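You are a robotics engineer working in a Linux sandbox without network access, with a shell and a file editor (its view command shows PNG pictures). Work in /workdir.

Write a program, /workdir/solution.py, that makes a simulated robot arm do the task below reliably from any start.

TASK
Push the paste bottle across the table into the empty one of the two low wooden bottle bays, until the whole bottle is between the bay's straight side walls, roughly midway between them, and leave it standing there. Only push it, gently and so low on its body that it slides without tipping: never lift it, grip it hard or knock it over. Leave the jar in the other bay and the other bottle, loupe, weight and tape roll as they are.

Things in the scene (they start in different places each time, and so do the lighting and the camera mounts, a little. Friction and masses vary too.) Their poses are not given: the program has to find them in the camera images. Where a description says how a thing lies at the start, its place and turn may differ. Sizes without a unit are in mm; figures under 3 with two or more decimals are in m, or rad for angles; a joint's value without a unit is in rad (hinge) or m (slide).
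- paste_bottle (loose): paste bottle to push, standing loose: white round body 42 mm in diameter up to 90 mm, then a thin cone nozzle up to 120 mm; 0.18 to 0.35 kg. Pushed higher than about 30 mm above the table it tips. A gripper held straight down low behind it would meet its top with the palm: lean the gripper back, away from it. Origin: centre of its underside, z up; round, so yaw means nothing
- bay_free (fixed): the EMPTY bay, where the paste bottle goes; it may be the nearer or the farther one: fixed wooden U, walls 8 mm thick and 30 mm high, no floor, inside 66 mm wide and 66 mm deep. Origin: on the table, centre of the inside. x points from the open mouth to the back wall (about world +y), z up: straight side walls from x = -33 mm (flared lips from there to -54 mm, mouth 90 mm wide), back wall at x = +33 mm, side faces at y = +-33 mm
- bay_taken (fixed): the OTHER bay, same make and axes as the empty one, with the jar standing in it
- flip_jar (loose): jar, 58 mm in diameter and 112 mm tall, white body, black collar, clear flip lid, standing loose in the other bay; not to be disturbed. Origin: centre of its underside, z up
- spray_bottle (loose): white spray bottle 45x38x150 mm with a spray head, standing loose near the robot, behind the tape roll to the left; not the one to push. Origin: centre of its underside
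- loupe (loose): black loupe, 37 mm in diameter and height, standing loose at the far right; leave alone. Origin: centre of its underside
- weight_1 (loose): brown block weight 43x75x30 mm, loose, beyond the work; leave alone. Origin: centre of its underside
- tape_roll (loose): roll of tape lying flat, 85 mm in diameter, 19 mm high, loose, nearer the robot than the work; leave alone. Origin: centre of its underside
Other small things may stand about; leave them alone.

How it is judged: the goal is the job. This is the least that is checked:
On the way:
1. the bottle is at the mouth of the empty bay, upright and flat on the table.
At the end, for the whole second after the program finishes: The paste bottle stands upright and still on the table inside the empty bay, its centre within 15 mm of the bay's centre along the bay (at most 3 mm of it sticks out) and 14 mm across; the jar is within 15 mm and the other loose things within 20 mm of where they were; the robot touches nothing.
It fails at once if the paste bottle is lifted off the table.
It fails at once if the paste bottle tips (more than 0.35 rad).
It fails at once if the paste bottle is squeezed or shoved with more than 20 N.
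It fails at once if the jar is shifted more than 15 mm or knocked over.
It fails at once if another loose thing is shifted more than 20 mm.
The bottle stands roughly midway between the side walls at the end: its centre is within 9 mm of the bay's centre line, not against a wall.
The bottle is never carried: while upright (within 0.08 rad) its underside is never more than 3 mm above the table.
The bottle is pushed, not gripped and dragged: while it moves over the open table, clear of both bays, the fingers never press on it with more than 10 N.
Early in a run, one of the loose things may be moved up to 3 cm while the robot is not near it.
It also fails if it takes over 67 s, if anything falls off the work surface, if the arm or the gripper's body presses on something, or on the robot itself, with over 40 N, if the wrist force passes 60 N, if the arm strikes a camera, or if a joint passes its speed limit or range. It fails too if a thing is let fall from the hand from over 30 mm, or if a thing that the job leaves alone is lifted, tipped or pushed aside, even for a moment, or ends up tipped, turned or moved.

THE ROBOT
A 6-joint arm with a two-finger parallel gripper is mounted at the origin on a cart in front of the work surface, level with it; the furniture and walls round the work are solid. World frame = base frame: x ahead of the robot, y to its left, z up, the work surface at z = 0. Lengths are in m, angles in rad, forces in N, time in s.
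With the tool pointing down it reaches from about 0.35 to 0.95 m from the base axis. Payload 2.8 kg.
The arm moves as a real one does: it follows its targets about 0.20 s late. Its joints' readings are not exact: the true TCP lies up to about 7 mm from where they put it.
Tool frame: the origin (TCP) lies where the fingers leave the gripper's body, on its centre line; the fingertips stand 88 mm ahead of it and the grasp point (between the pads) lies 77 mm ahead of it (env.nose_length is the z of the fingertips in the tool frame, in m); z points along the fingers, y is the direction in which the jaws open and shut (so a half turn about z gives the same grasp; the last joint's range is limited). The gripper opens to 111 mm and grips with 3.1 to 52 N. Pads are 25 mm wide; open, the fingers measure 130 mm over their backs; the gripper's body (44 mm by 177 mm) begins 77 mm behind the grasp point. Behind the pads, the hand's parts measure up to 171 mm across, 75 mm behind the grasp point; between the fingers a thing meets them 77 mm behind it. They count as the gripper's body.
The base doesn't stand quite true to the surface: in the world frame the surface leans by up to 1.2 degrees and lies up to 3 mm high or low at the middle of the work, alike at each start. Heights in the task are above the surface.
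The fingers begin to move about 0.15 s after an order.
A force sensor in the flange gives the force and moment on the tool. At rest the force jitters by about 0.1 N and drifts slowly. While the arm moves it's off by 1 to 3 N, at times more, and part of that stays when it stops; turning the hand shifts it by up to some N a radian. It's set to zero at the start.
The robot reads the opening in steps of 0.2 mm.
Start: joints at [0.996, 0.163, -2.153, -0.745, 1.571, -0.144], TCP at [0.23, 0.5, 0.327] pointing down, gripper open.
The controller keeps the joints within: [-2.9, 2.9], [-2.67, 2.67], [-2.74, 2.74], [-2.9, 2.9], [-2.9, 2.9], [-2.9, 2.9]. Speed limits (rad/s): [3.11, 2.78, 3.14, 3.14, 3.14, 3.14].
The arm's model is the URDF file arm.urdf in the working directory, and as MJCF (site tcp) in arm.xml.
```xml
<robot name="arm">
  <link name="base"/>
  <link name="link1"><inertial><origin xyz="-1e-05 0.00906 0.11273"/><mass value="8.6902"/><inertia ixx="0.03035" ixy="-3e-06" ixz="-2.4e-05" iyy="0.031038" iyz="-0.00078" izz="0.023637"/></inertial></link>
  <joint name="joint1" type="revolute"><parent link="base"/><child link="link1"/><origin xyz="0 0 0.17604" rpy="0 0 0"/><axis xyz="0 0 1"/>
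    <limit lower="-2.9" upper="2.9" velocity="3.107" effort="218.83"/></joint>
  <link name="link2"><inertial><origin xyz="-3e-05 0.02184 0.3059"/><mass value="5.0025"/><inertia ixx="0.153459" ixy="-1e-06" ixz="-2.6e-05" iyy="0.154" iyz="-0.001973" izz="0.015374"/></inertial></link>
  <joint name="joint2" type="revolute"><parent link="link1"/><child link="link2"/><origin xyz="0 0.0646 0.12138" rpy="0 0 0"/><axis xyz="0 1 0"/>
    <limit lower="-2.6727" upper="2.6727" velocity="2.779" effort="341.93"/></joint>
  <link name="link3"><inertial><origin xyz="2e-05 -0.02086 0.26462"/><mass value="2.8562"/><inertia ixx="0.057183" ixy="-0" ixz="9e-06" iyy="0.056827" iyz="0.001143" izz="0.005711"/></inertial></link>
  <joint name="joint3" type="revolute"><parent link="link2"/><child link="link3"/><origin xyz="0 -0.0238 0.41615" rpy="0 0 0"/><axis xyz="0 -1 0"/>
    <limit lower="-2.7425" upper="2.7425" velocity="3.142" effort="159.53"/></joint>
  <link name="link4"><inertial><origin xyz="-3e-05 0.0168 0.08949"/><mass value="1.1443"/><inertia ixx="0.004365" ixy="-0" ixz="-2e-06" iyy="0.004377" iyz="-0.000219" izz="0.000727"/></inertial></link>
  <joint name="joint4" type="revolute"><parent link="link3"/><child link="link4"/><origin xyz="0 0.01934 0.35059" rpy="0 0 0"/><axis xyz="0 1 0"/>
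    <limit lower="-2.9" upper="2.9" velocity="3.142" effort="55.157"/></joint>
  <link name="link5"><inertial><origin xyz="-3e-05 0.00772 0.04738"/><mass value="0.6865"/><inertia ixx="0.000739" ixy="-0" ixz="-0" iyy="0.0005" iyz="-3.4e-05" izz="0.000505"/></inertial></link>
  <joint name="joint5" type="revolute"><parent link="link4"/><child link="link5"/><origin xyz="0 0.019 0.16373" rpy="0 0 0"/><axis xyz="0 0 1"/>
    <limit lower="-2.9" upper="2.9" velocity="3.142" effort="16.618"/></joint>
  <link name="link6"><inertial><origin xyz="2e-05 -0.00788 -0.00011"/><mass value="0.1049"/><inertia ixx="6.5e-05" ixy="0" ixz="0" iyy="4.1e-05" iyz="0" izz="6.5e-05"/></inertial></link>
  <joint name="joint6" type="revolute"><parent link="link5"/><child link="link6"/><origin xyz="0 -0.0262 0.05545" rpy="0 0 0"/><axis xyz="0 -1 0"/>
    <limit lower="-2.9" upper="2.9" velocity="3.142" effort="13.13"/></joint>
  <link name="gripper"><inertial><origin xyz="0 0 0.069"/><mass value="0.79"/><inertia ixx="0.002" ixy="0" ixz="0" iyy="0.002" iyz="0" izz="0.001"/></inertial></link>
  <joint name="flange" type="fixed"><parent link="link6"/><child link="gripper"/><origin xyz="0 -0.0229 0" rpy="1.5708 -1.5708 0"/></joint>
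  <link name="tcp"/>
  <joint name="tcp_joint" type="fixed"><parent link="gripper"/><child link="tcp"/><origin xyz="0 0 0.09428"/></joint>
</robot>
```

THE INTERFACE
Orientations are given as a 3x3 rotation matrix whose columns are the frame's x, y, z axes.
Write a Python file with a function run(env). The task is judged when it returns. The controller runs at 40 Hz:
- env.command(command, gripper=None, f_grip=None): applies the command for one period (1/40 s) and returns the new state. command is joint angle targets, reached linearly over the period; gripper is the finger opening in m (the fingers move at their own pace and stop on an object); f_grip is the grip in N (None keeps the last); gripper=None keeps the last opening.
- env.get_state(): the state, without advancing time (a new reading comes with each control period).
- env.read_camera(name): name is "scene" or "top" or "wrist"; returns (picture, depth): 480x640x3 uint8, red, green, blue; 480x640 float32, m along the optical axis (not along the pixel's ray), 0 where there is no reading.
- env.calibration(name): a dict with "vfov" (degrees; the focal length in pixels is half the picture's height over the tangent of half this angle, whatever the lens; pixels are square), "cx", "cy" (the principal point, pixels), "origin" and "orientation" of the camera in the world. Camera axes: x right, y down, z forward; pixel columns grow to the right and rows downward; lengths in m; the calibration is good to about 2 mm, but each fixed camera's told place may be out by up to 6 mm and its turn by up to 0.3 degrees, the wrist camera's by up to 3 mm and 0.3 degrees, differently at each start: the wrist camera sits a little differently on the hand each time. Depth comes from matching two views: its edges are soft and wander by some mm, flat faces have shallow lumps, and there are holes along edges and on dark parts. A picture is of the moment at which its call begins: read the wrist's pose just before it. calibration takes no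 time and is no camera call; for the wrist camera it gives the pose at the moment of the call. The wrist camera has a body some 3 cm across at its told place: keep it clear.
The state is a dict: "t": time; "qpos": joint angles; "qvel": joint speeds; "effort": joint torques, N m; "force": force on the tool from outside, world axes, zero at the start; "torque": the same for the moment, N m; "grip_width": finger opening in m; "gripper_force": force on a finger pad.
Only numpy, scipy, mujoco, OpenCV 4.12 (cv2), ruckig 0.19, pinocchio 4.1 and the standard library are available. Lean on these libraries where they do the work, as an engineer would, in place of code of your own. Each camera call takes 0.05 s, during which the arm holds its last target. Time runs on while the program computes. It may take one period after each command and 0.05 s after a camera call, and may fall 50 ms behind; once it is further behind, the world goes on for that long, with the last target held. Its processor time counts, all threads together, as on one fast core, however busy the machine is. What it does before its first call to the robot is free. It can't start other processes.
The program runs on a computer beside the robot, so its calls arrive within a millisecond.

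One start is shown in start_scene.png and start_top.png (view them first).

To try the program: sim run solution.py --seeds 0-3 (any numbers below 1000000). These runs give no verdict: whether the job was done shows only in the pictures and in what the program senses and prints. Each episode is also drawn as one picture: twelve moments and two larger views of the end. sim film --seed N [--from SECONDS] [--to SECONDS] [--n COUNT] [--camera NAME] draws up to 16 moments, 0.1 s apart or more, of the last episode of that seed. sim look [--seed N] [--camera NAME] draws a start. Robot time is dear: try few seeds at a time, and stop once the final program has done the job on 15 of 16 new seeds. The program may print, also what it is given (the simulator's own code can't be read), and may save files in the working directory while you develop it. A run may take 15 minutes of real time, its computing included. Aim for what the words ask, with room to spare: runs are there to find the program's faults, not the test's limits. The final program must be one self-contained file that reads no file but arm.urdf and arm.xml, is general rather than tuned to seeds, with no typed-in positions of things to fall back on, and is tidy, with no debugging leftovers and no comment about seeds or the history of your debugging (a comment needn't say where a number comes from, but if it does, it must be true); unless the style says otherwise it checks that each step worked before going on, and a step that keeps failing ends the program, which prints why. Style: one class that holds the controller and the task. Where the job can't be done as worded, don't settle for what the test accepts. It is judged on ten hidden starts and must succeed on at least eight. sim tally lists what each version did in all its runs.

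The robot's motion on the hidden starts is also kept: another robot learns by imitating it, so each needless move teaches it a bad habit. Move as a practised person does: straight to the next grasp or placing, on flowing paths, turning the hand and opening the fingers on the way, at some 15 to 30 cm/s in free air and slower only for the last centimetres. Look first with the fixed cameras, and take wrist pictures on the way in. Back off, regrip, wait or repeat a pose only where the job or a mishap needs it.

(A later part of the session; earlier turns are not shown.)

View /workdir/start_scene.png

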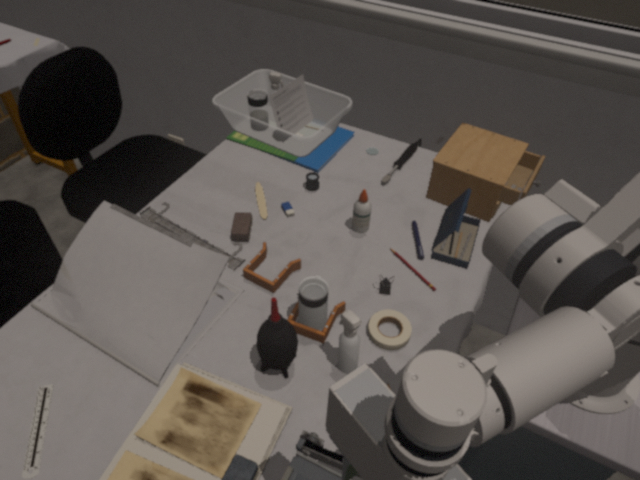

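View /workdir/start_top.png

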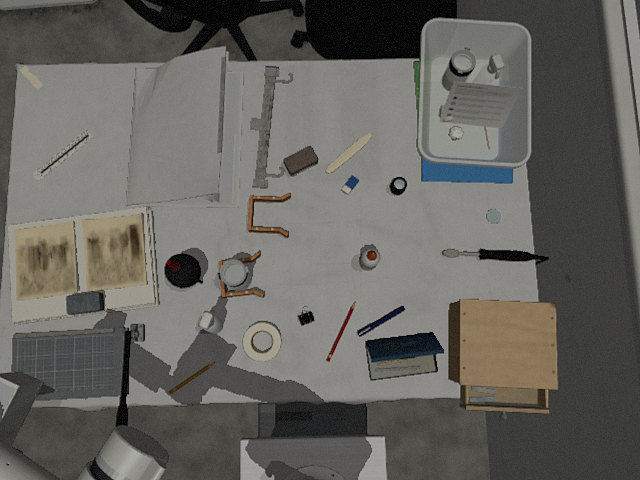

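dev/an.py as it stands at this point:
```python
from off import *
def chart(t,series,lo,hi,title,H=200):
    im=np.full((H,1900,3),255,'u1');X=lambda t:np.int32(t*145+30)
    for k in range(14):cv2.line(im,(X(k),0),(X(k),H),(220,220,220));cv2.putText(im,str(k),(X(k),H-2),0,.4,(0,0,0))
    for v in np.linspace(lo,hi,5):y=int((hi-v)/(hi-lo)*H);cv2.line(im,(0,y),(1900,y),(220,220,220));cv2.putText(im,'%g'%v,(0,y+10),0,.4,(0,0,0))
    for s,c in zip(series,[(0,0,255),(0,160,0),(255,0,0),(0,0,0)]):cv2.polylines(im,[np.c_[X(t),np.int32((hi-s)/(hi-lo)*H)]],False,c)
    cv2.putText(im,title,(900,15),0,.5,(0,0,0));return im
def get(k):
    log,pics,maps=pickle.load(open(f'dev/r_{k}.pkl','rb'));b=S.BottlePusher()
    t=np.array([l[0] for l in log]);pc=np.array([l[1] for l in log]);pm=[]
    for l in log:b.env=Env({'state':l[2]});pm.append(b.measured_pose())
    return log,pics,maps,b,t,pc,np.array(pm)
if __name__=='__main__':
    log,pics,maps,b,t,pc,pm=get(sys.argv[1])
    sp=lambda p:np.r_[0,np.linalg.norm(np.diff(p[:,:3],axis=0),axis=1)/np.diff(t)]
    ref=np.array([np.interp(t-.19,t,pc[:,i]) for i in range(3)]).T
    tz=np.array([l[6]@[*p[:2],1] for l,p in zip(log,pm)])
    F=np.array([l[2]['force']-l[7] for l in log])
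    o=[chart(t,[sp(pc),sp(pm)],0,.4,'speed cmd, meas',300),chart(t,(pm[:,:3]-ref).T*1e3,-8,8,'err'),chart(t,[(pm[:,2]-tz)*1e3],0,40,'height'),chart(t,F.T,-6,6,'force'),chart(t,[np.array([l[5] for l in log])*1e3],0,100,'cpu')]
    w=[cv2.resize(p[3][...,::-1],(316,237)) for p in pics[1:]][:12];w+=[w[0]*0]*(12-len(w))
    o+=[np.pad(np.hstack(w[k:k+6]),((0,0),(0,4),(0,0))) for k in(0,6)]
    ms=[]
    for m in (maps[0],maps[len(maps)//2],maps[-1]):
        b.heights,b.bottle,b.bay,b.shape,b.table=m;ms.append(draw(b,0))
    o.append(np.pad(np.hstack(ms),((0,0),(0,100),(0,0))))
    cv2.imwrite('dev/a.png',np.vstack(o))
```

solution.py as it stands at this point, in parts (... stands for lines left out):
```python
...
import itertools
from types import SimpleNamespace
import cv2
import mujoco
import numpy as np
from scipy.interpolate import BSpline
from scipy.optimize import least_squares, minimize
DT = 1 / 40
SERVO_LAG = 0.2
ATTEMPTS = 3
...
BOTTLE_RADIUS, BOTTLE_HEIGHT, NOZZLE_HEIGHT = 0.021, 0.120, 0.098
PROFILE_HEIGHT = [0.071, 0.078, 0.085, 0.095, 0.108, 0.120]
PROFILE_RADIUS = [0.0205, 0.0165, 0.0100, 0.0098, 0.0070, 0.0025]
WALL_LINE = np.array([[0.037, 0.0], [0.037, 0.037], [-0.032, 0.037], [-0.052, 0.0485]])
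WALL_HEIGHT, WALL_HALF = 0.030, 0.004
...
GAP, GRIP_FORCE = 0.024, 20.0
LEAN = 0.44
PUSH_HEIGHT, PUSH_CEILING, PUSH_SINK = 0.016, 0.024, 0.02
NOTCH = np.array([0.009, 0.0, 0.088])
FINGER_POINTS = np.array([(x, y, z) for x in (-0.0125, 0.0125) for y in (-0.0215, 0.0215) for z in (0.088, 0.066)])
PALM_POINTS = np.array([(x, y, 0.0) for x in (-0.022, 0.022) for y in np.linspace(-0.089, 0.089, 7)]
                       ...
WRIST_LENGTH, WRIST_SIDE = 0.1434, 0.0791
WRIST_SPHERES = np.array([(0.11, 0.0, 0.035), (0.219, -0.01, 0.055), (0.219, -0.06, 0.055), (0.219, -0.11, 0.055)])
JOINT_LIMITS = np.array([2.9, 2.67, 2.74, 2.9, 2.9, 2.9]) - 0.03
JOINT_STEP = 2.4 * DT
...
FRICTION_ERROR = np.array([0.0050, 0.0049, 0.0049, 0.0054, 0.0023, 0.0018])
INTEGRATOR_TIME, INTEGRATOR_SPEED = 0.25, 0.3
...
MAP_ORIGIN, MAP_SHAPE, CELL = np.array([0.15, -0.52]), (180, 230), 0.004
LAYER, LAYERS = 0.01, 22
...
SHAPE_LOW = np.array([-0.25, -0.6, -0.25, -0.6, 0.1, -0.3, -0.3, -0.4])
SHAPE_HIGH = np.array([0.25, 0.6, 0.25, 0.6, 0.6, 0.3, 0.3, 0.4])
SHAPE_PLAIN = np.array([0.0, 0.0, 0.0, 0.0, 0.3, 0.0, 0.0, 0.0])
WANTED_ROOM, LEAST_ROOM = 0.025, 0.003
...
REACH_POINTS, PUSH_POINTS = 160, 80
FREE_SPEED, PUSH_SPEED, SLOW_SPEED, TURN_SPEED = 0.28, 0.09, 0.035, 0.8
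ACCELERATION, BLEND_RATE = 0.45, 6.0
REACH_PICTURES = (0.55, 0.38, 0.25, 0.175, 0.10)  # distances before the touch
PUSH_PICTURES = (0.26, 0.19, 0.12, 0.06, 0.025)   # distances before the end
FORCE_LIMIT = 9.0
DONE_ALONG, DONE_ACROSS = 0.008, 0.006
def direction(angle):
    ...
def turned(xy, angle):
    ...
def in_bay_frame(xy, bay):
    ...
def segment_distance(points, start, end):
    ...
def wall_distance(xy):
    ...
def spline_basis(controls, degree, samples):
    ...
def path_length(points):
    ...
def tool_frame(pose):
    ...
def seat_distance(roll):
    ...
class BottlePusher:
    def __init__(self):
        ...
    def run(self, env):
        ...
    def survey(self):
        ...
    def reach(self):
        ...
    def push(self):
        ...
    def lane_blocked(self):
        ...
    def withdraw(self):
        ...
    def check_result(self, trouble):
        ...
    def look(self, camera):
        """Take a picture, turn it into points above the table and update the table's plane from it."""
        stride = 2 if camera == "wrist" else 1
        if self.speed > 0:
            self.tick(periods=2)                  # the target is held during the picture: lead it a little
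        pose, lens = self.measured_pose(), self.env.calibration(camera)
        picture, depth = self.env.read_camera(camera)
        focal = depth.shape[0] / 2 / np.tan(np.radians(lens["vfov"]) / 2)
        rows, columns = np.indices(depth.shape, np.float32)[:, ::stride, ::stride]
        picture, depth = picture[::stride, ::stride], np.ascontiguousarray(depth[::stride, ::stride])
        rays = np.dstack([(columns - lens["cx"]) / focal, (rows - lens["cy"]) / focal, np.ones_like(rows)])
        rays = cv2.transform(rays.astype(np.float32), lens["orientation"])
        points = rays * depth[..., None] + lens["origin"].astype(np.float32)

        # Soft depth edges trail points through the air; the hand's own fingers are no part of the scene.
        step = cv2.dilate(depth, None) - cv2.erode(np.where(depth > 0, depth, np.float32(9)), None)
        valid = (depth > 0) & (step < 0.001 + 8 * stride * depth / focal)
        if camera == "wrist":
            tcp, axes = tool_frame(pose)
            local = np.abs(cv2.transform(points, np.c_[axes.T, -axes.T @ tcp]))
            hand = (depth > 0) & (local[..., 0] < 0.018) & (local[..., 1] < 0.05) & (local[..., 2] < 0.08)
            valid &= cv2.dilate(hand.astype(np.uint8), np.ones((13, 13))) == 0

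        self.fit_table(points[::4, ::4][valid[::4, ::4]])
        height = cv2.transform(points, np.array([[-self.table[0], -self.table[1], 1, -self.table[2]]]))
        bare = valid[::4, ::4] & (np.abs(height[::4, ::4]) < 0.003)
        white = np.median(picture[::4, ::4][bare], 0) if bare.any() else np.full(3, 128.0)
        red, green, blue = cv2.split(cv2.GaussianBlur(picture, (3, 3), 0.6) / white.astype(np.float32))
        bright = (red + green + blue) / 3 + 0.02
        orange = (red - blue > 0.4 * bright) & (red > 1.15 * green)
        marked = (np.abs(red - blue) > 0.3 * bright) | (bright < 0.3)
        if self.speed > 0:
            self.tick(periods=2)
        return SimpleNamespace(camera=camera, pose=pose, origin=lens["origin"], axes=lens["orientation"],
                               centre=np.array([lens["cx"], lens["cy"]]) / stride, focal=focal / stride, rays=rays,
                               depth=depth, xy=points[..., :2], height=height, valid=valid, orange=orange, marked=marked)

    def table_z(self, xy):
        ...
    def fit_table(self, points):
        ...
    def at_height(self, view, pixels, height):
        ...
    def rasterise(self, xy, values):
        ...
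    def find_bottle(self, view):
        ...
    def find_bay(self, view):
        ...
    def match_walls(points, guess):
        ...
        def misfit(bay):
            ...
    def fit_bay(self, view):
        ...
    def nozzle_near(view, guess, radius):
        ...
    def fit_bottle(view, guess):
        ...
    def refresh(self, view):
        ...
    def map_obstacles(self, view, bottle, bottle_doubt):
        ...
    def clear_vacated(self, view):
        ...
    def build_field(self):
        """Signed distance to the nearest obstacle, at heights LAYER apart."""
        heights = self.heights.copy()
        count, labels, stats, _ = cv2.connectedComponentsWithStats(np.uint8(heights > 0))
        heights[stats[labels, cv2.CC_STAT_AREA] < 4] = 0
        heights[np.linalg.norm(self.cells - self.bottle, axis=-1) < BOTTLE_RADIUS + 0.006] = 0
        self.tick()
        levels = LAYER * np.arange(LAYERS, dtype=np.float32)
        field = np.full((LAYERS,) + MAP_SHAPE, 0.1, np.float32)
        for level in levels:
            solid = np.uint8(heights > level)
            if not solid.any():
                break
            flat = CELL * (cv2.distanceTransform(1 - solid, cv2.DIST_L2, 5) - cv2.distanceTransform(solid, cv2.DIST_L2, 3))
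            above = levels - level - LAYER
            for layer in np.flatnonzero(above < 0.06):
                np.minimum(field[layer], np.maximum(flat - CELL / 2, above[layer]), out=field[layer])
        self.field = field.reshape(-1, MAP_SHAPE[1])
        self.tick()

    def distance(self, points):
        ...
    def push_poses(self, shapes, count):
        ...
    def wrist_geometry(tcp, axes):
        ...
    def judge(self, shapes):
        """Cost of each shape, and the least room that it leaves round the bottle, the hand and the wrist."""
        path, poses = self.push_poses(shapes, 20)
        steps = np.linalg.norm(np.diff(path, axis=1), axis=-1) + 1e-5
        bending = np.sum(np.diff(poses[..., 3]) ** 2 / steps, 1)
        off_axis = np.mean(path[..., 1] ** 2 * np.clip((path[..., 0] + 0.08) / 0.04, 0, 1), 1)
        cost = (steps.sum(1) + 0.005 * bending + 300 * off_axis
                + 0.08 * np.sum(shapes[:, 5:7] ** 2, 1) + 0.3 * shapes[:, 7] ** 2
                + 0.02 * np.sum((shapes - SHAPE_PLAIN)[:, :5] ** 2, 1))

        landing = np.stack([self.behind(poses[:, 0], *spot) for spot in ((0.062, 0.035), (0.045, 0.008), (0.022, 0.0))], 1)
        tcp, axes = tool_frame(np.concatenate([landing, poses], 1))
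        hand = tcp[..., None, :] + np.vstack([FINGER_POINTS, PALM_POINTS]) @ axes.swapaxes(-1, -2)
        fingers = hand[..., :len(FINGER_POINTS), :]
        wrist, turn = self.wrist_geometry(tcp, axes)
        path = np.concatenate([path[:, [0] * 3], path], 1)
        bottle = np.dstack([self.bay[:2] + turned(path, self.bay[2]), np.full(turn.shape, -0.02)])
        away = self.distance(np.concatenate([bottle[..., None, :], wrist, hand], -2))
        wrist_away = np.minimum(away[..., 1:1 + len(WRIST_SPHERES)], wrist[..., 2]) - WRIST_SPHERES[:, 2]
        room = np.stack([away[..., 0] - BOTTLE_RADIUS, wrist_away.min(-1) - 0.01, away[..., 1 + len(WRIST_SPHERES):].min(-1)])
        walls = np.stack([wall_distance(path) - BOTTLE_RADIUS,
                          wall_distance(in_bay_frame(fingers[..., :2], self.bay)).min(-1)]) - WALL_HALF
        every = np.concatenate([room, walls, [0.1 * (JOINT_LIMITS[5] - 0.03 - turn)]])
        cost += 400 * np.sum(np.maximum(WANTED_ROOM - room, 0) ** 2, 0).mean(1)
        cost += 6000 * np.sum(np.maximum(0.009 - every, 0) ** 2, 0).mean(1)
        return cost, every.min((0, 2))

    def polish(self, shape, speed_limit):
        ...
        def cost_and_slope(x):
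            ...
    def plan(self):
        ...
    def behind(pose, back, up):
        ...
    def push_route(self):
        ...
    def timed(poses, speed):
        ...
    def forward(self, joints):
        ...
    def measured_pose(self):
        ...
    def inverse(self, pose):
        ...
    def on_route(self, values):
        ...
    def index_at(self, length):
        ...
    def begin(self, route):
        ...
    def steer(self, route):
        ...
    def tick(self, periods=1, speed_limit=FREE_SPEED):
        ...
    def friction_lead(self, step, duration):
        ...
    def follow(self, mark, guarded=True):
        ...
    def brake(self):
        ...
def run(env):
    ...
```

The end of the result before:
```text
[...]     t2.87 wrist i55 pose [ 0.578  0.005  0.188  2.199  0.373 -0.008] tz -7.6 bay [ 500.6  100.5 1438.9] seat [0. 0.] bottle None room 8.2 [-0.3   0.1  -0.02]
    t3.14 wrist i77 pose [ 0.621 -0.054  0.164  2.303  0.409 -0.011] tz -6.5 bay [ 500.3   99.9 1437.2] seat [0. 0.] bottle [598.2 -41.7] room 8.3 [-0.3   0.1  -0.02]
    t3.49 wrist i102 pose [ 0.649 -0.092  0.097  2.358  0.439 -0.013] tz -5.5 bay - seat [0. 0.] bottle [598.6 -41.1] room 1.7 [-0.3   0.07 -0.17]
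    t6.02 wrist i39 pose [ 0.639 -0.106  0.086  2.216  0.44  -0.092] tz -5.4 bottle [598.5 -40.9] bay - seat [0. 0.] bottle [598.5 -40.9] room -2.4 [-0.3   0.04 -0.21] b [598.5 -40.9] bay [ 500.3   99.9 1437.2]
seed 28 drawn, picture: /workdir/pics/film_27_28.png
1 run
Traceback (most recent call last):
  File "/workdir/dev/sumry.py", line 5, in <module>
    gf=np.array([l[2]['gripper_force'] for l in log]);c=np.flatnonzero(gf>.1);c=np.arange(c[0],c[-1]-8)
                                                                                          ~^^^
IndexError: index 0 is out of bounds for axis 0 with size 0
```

```bash
cd /workdir; cat > dev/maps.py <<'E'
from an import *
rows=[]
for k in sys.argv[1:]:
    log,pics,maps,b,t,pc,pm=get(k);ms=[]
    for m in (maps[4],maps[5]):
        b.heights,b.bottle,b.bay,b.shape,b.table=m;ms.append(draw(b,0))
    p=pics[5];ms.append(cv2.resize(p[3][...,::-1],(680,510)))
    rows.append(np.hstack(ms))
cv2.imwrite('dev/a.png',np.vstack(rows))
E
python dev/maps.py 3366041 3376459 3385165 3079161
```

View /workdir/dev/a.png

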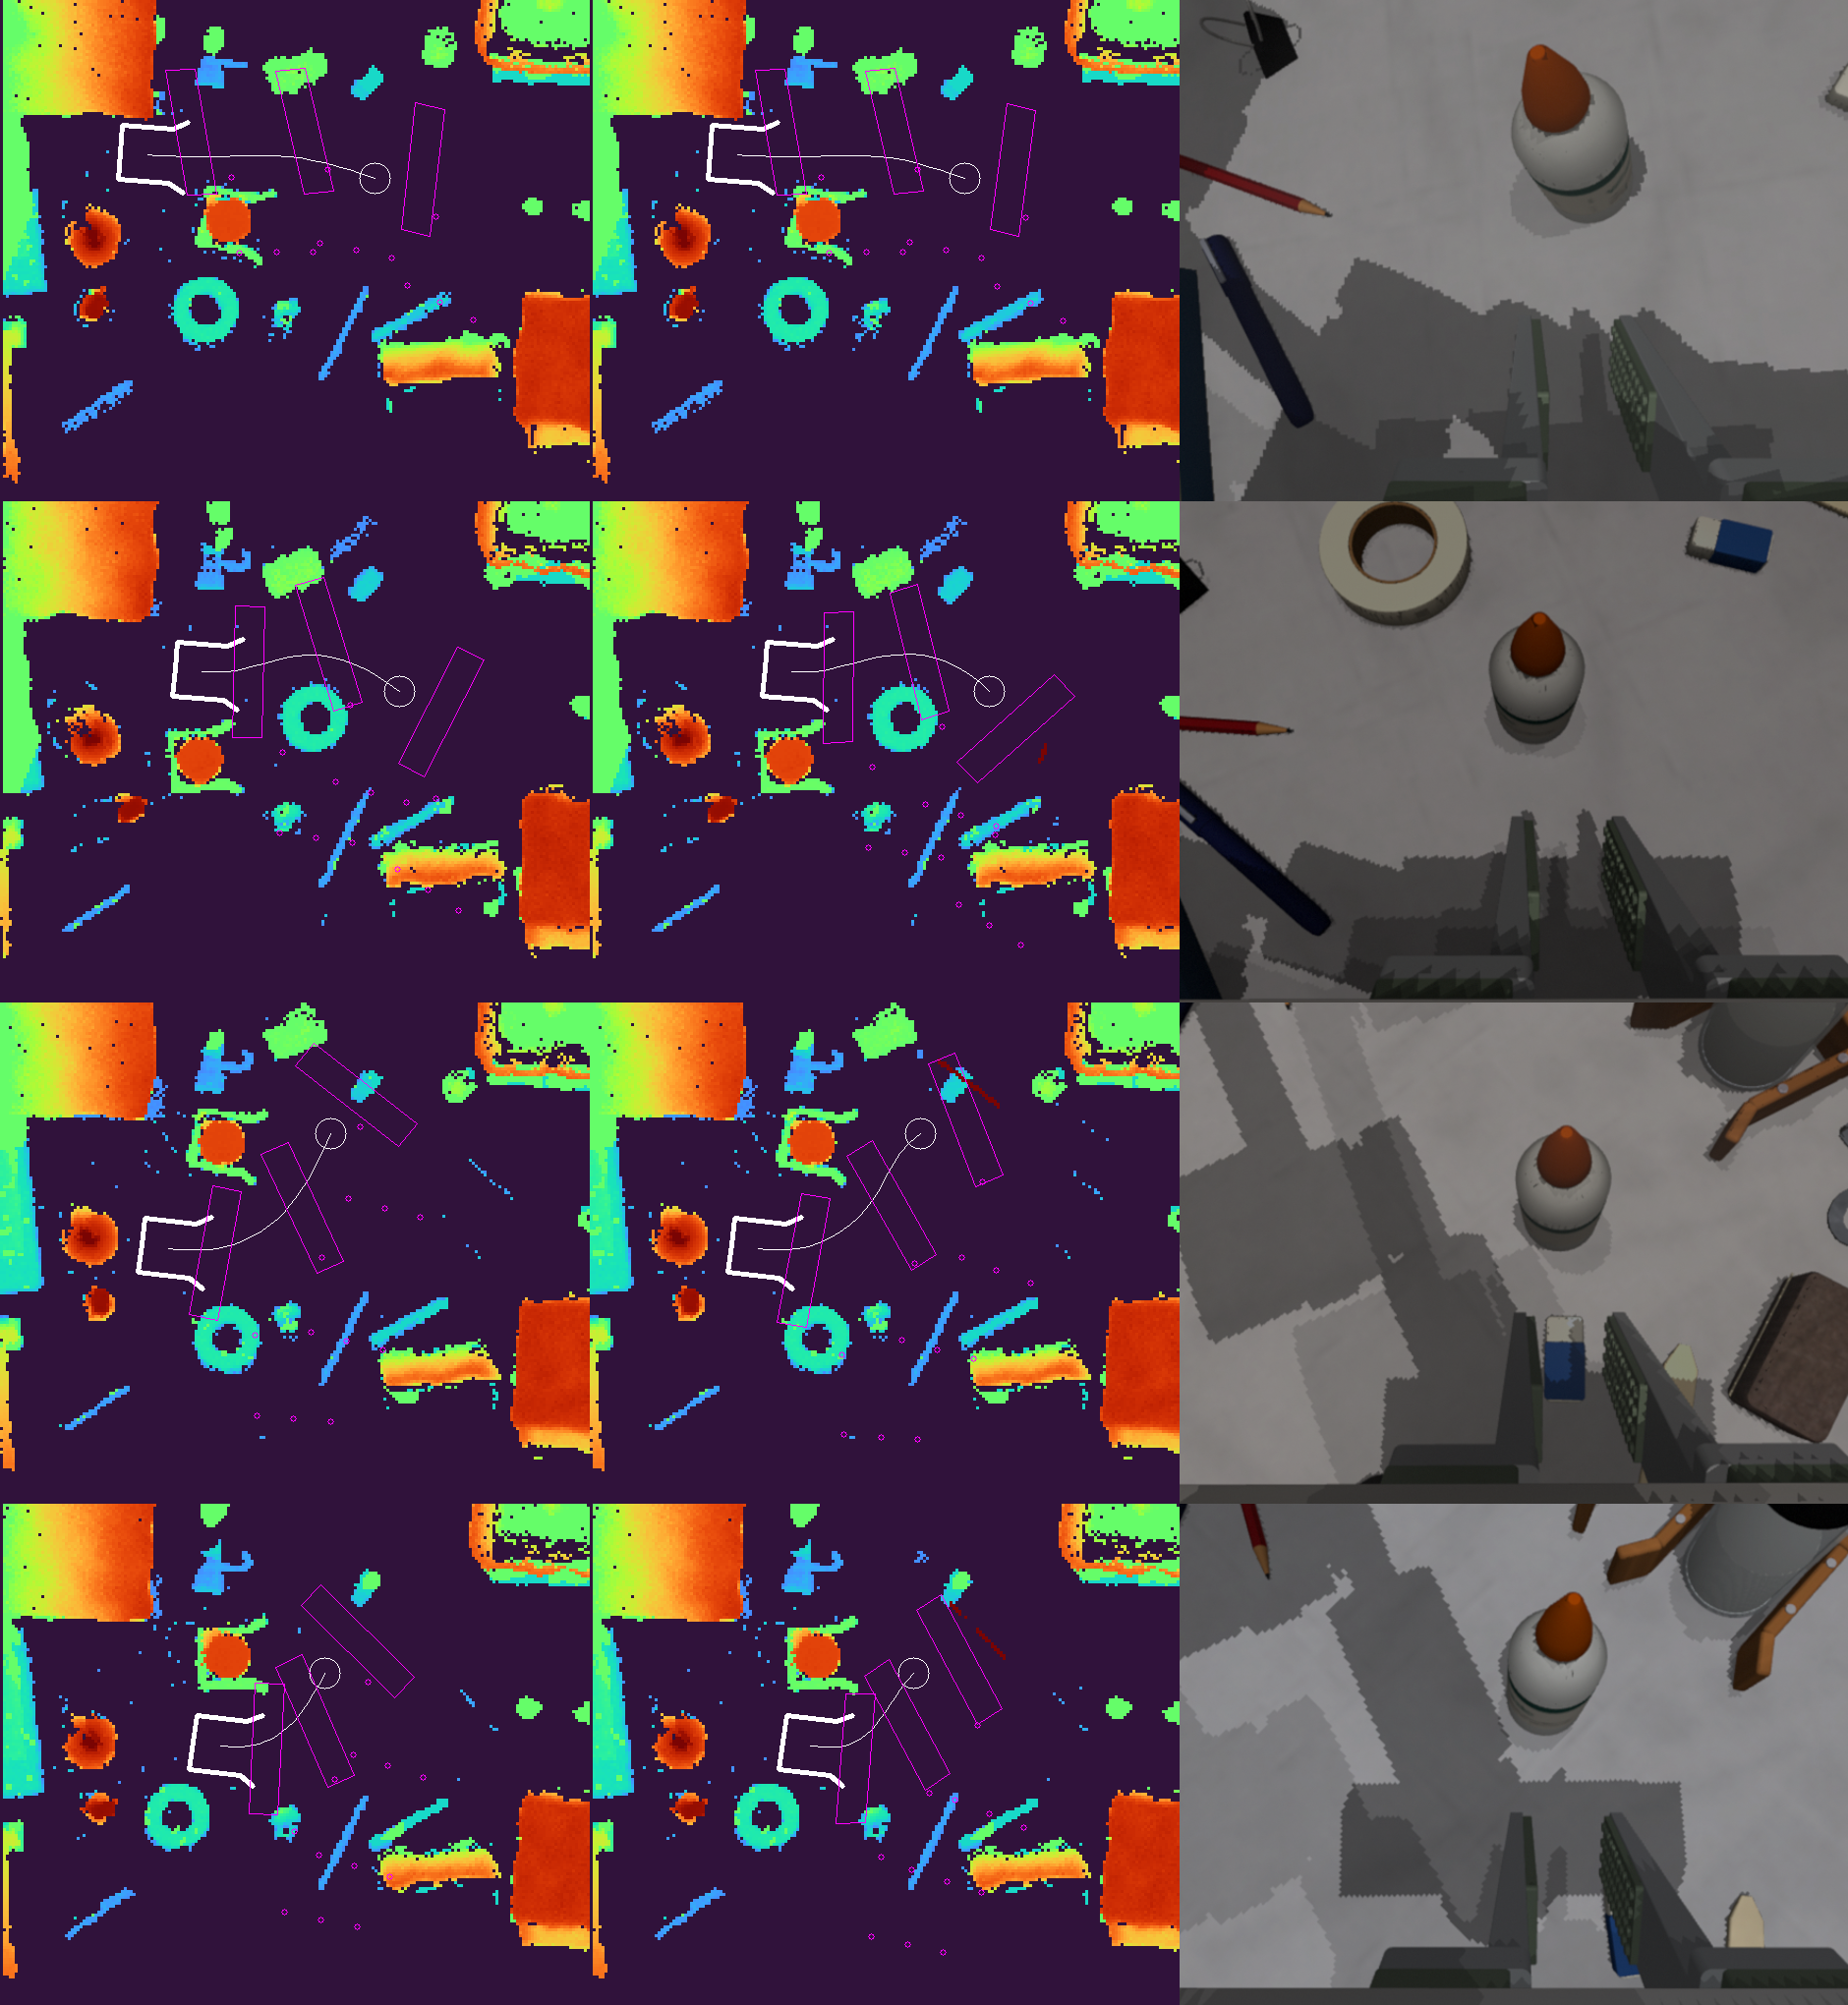

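```bash
cd /workdir; python - <<'E'
s=open('solution.py').read()
def rep(a,b):
    global s
    assert s.count(a)==1,a
    s=s.replace(a,b)
rep('''            hand = (depth > 0) & (local[..., 0] < 0.018) & (local[..., 1] < 0.05) & (local[..., 2] < 0.08)
            valid &= cv2.dilate(hand.astype(np.uint8), np.ones((13, 13))) == 0
''','''            fingers = cv2.inRange(local, (0, 0, 0), (0.018, 0.035, 0.08))
            palm = cv2.inRange(local, (0, 0, 0), (0.032, 0.1, 0.02))
            valid &= cv2.dilate(fingers | palm, np.ones((13, 13))) == 0
''')
rep("the hand's own fingers are no part","the hand itself is no part")
rep('''            above = levels - level - LAYER
            for layer in np.flatnonzero(above < 0.06):
                np.minimum(field[layer], np.maximum(flat - CELL / 2, above[layer]), out=field[layer])
''','''            flat -= np.float32(CELL / 2)
            beside = np.maximum(flat, 0) ** 2
            for layer, above in enumerate(levels - level - LAYER):
                if above <= 0:
                    np.minimum(field[layer], np.maximum(flat, above), out=field[layer])
                elif above < 0.05:
                    np.minimum(field[layer], np.sqrt(beside + above ** 2), out=field[layer])
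''')
rep("        return cost, every.min((0, 2))","        self.every = every\n        return cost, every.min((0, 2))")
open('solution.py','w').write(s)
E
cat > dev/replay.py <<'E'
from an import *
def replay(k,n=6,v=True):
    log,pics,maps=pickle.load(open(f'dev/r_{k}.pkl','rb'));b=S.BottlePusher();rs=[]
    for nm,st,c,im,d in pics[:n]:
        b.env=Env({'state':st,nm:(c,im,d)})
        if nm=='top':b.survey()
        else:b.refresh(b.look(nm))
        rs.append(round(b.plan()*1e3,1))
    c=b.judge(b.shape[None])
    print(k,rs,b.shape.round(2),c[0].round(3),(b.every[:,0].min(1)*1e3).round(1),b.every[:,0].argmin(1));return b
if __name__=='__main__':
    bs=[replay(k) for k in sys.argv[1:]]
    np.set_printoptions(linewidth=200);print((bs[0].every[:,0]*1e3).round().astype(int))
    h=bs[0].heights;i,j=np.int32((np.array([.53,.105])-S.MAP_ORIGIN)/S.CELL);print((h[i-11:i+14,j-12:j+13]*1e3).astype(int)[::-1,::-1])
E
python dev/replay.py 3366041 3376459 3385165 3079161 3362960
```

```text
3366041 [np.float64(6.5), np.float64(2.1), np.float64(1.6), np.float64(1.2), np.float64(1.3), np.float64(1.3)] [-0.09 -0.01  0.19 -0.14  0.34  0.2   0.26  0.27] [0.405] [18.2 35.   8.3 11.6  1.3 81.2] [16  0 20 20 21  0]
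3376459 [np.float64(8.9), np.float64(8.7), np.float64(8.7), np.float64(8.7), np.float64(8.6), np.float64(8.6)] [-0.02 -0.11  0.03 -0.3   0.16  0.13  0.07  0.02] [0.329] [15.1 35.  19.8  9.5  8.6 63.7] [ 8  3 12 18 21 14]
3385165 [np.float64(6.4), np.float64(7.0), np.float64(7.0), np.float64(5.6), np.float64(6.8), np.float64(6.7)] [ 0.05  0.23  0.03 -0.11  0.35 -0.25 -0.04  0.07] [0.344] [31.3 35.   7.5 10.5  9.5  6.7] [10  0  1 19 22  0]
3079161 [np.float64(8.0), np.float64(8.1), np.float64(8.1), np.float64(8.2), np.float64(8.3), np.float64(8.1)] [ 0.    0.14 -0.03  0.05  0.21 -0.3   0.1  -0.02] [0.231] [30.  35.  18.   8.1  8.5  9. ] [ 8  1  1 12 22  0]
3362960 [np.float64(11.1), np.float64(11.1), np.float64(11.1), np.float64(11.1), np.float64(8.7), np.float64(8.7)] [ 0.04 -0.04  0.07 -0.03  0.21 -0.23 -0.04 -0.09] [0.344] [42.8 35.  18.2 11.8  8.7 70.2] [ 8  1  3 20 22  0]
[[ 79  79  79  79  79  78  75  63  51  39  30  27  27  30  24  19  18  20  23  33  34  28  24]
 [ 35  35  35  35  35  35  35  35  35  35  35  35  35  35  35  35  35  35  35  35  35  35  35]
 [ 60  52  54  61  64  61  59  53  50  47  41  30  22  22  22  27  29  18  12  11   8   9  11]
 [236 236 236 236 227 215 199 180 161 143 125 108  92  76  62  49  37  28  21  14  12  12  12]
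 [330 313 291 269 259 246 231 212 192 172 153 134 116  98  82  65  50  36  24  13   6   1   2]
 [ 81  83  86  89  91  93  93  93  92  91  89  87  85  84  83  84  87  90  94  98 103 106 110]]
[[  0   0   0   0   0   0   0   0   0   5   0   0   0   0   0   0   0   0   0   0   0   0   0   0   0]
 [  0   0   0   0   0   0   0   0   0   0   0   0   0   0   0   5   0   0   0   0   0   0   0   0   0]
 [  0   0   0   0   0   0   0   0   0  29  29  27  28  26   5   0   0   0   0   0   0   0   0   0   0]
 [  0   0   0   0   0   7   0   0  27  30  30  30  31  30  30  30  25  24   0   5   0   0   0   0   0]
 [  0   0   0   0   0   6   0   0  27  29  27   0   0  30  30  29  31  30  30  29  29  29  29  29  27]
 [  0   0   0   0   0   0   0   0  29  31  53  58  66  64   0  13   0  29  30  29  44  37  32  30  30]
 [  0   0   0   0   0   0   6   8   0  60  70  72  26  20  17  18  11 103 104  92  19  39  35  29  30]
 [  0   0   0   0   0   0   0   0   0  73  79  83  81 111 112 112 112 112 112 112 109  72  11  11  30]
 [  0   0   0   0   0  14   0   0   0  83  99  91 112 112 112 113 112 112 111 112 112 110  74   0   0]
 [  0   0   0   0   0   0   0   0   0 108 111 112 112 112 111 113 112 112 112 113 112 111 109   0   0]
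 [  0   0   0   0   0   0   0   0  85  90 112 112 112 112 112 113 112 112 112 112 112 112 111 108   0]
 [  0   0   0   0   0   0   0   0  93 111 112 112 112 112 112 112 113 112 113 112 113 112 111 110   0]
 [  0   0   0   0   0   0   0   0  28 111 112 112 112 113 113 112 112 112 112 112 112 112 112 102   0]
 [  0   0   0   0   0   0   0  23  31 110 112 112 113 112 112 112 112 112 113 112 112 112 112 111   0]
 [  0   0   0   0   0   0   0  27  30 109 112 112 113 113 113 113 113 113 113 112 112 113 112 110   0]
 [  0   0   0   0   0   0   0  29  29  97 112 112 113 113 113 113 113 113 112 112 113 112 112 109   0]
 [  0   0   0   0   8   0  41  30  29 102 109 113 113 112 112 112 114 113 112 112 112 113 112 110   0]
 [  0   0   0   0   6   0  29  40  33  30 112 112 112 112 113 112 113 112 113 113 111 112 110 107   0]
 [  0   0   0   0   0   0  30  30  30  30  75 113 112 112 112 112 112 112 112 113 111 104 102   0   0]
 [  0   0   0   0   0  28  30  30  30  30  30 111 112 112 112 112 112 112 113 111 105  96   0   0   0]
 [  0   0   0   0   0  29  31  30  30  30  30   0   0 112 112 112 111 112 106 103   0   0   0   0   0]
 [  0   0   0   0   0  29  30  30  30  30  30   0  72   0   0   0  20  16   0  84   0   0   0   0   0]
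 [  0   0   0   0   0   0  30  30  30  30  30  30  31  31   0  14  34  29  30  30  30  23  13   0   0]
 [  0   0   0   0   0   0   0   0   0   0   0   0   0  26  30  30  30  30  30  30  31  30  29  27  19]
 [  0   0   0   0   0   0   0   0   7   0   0   5   0   0   0   0  29  30  30  30  30  30  31  30  29]]
```

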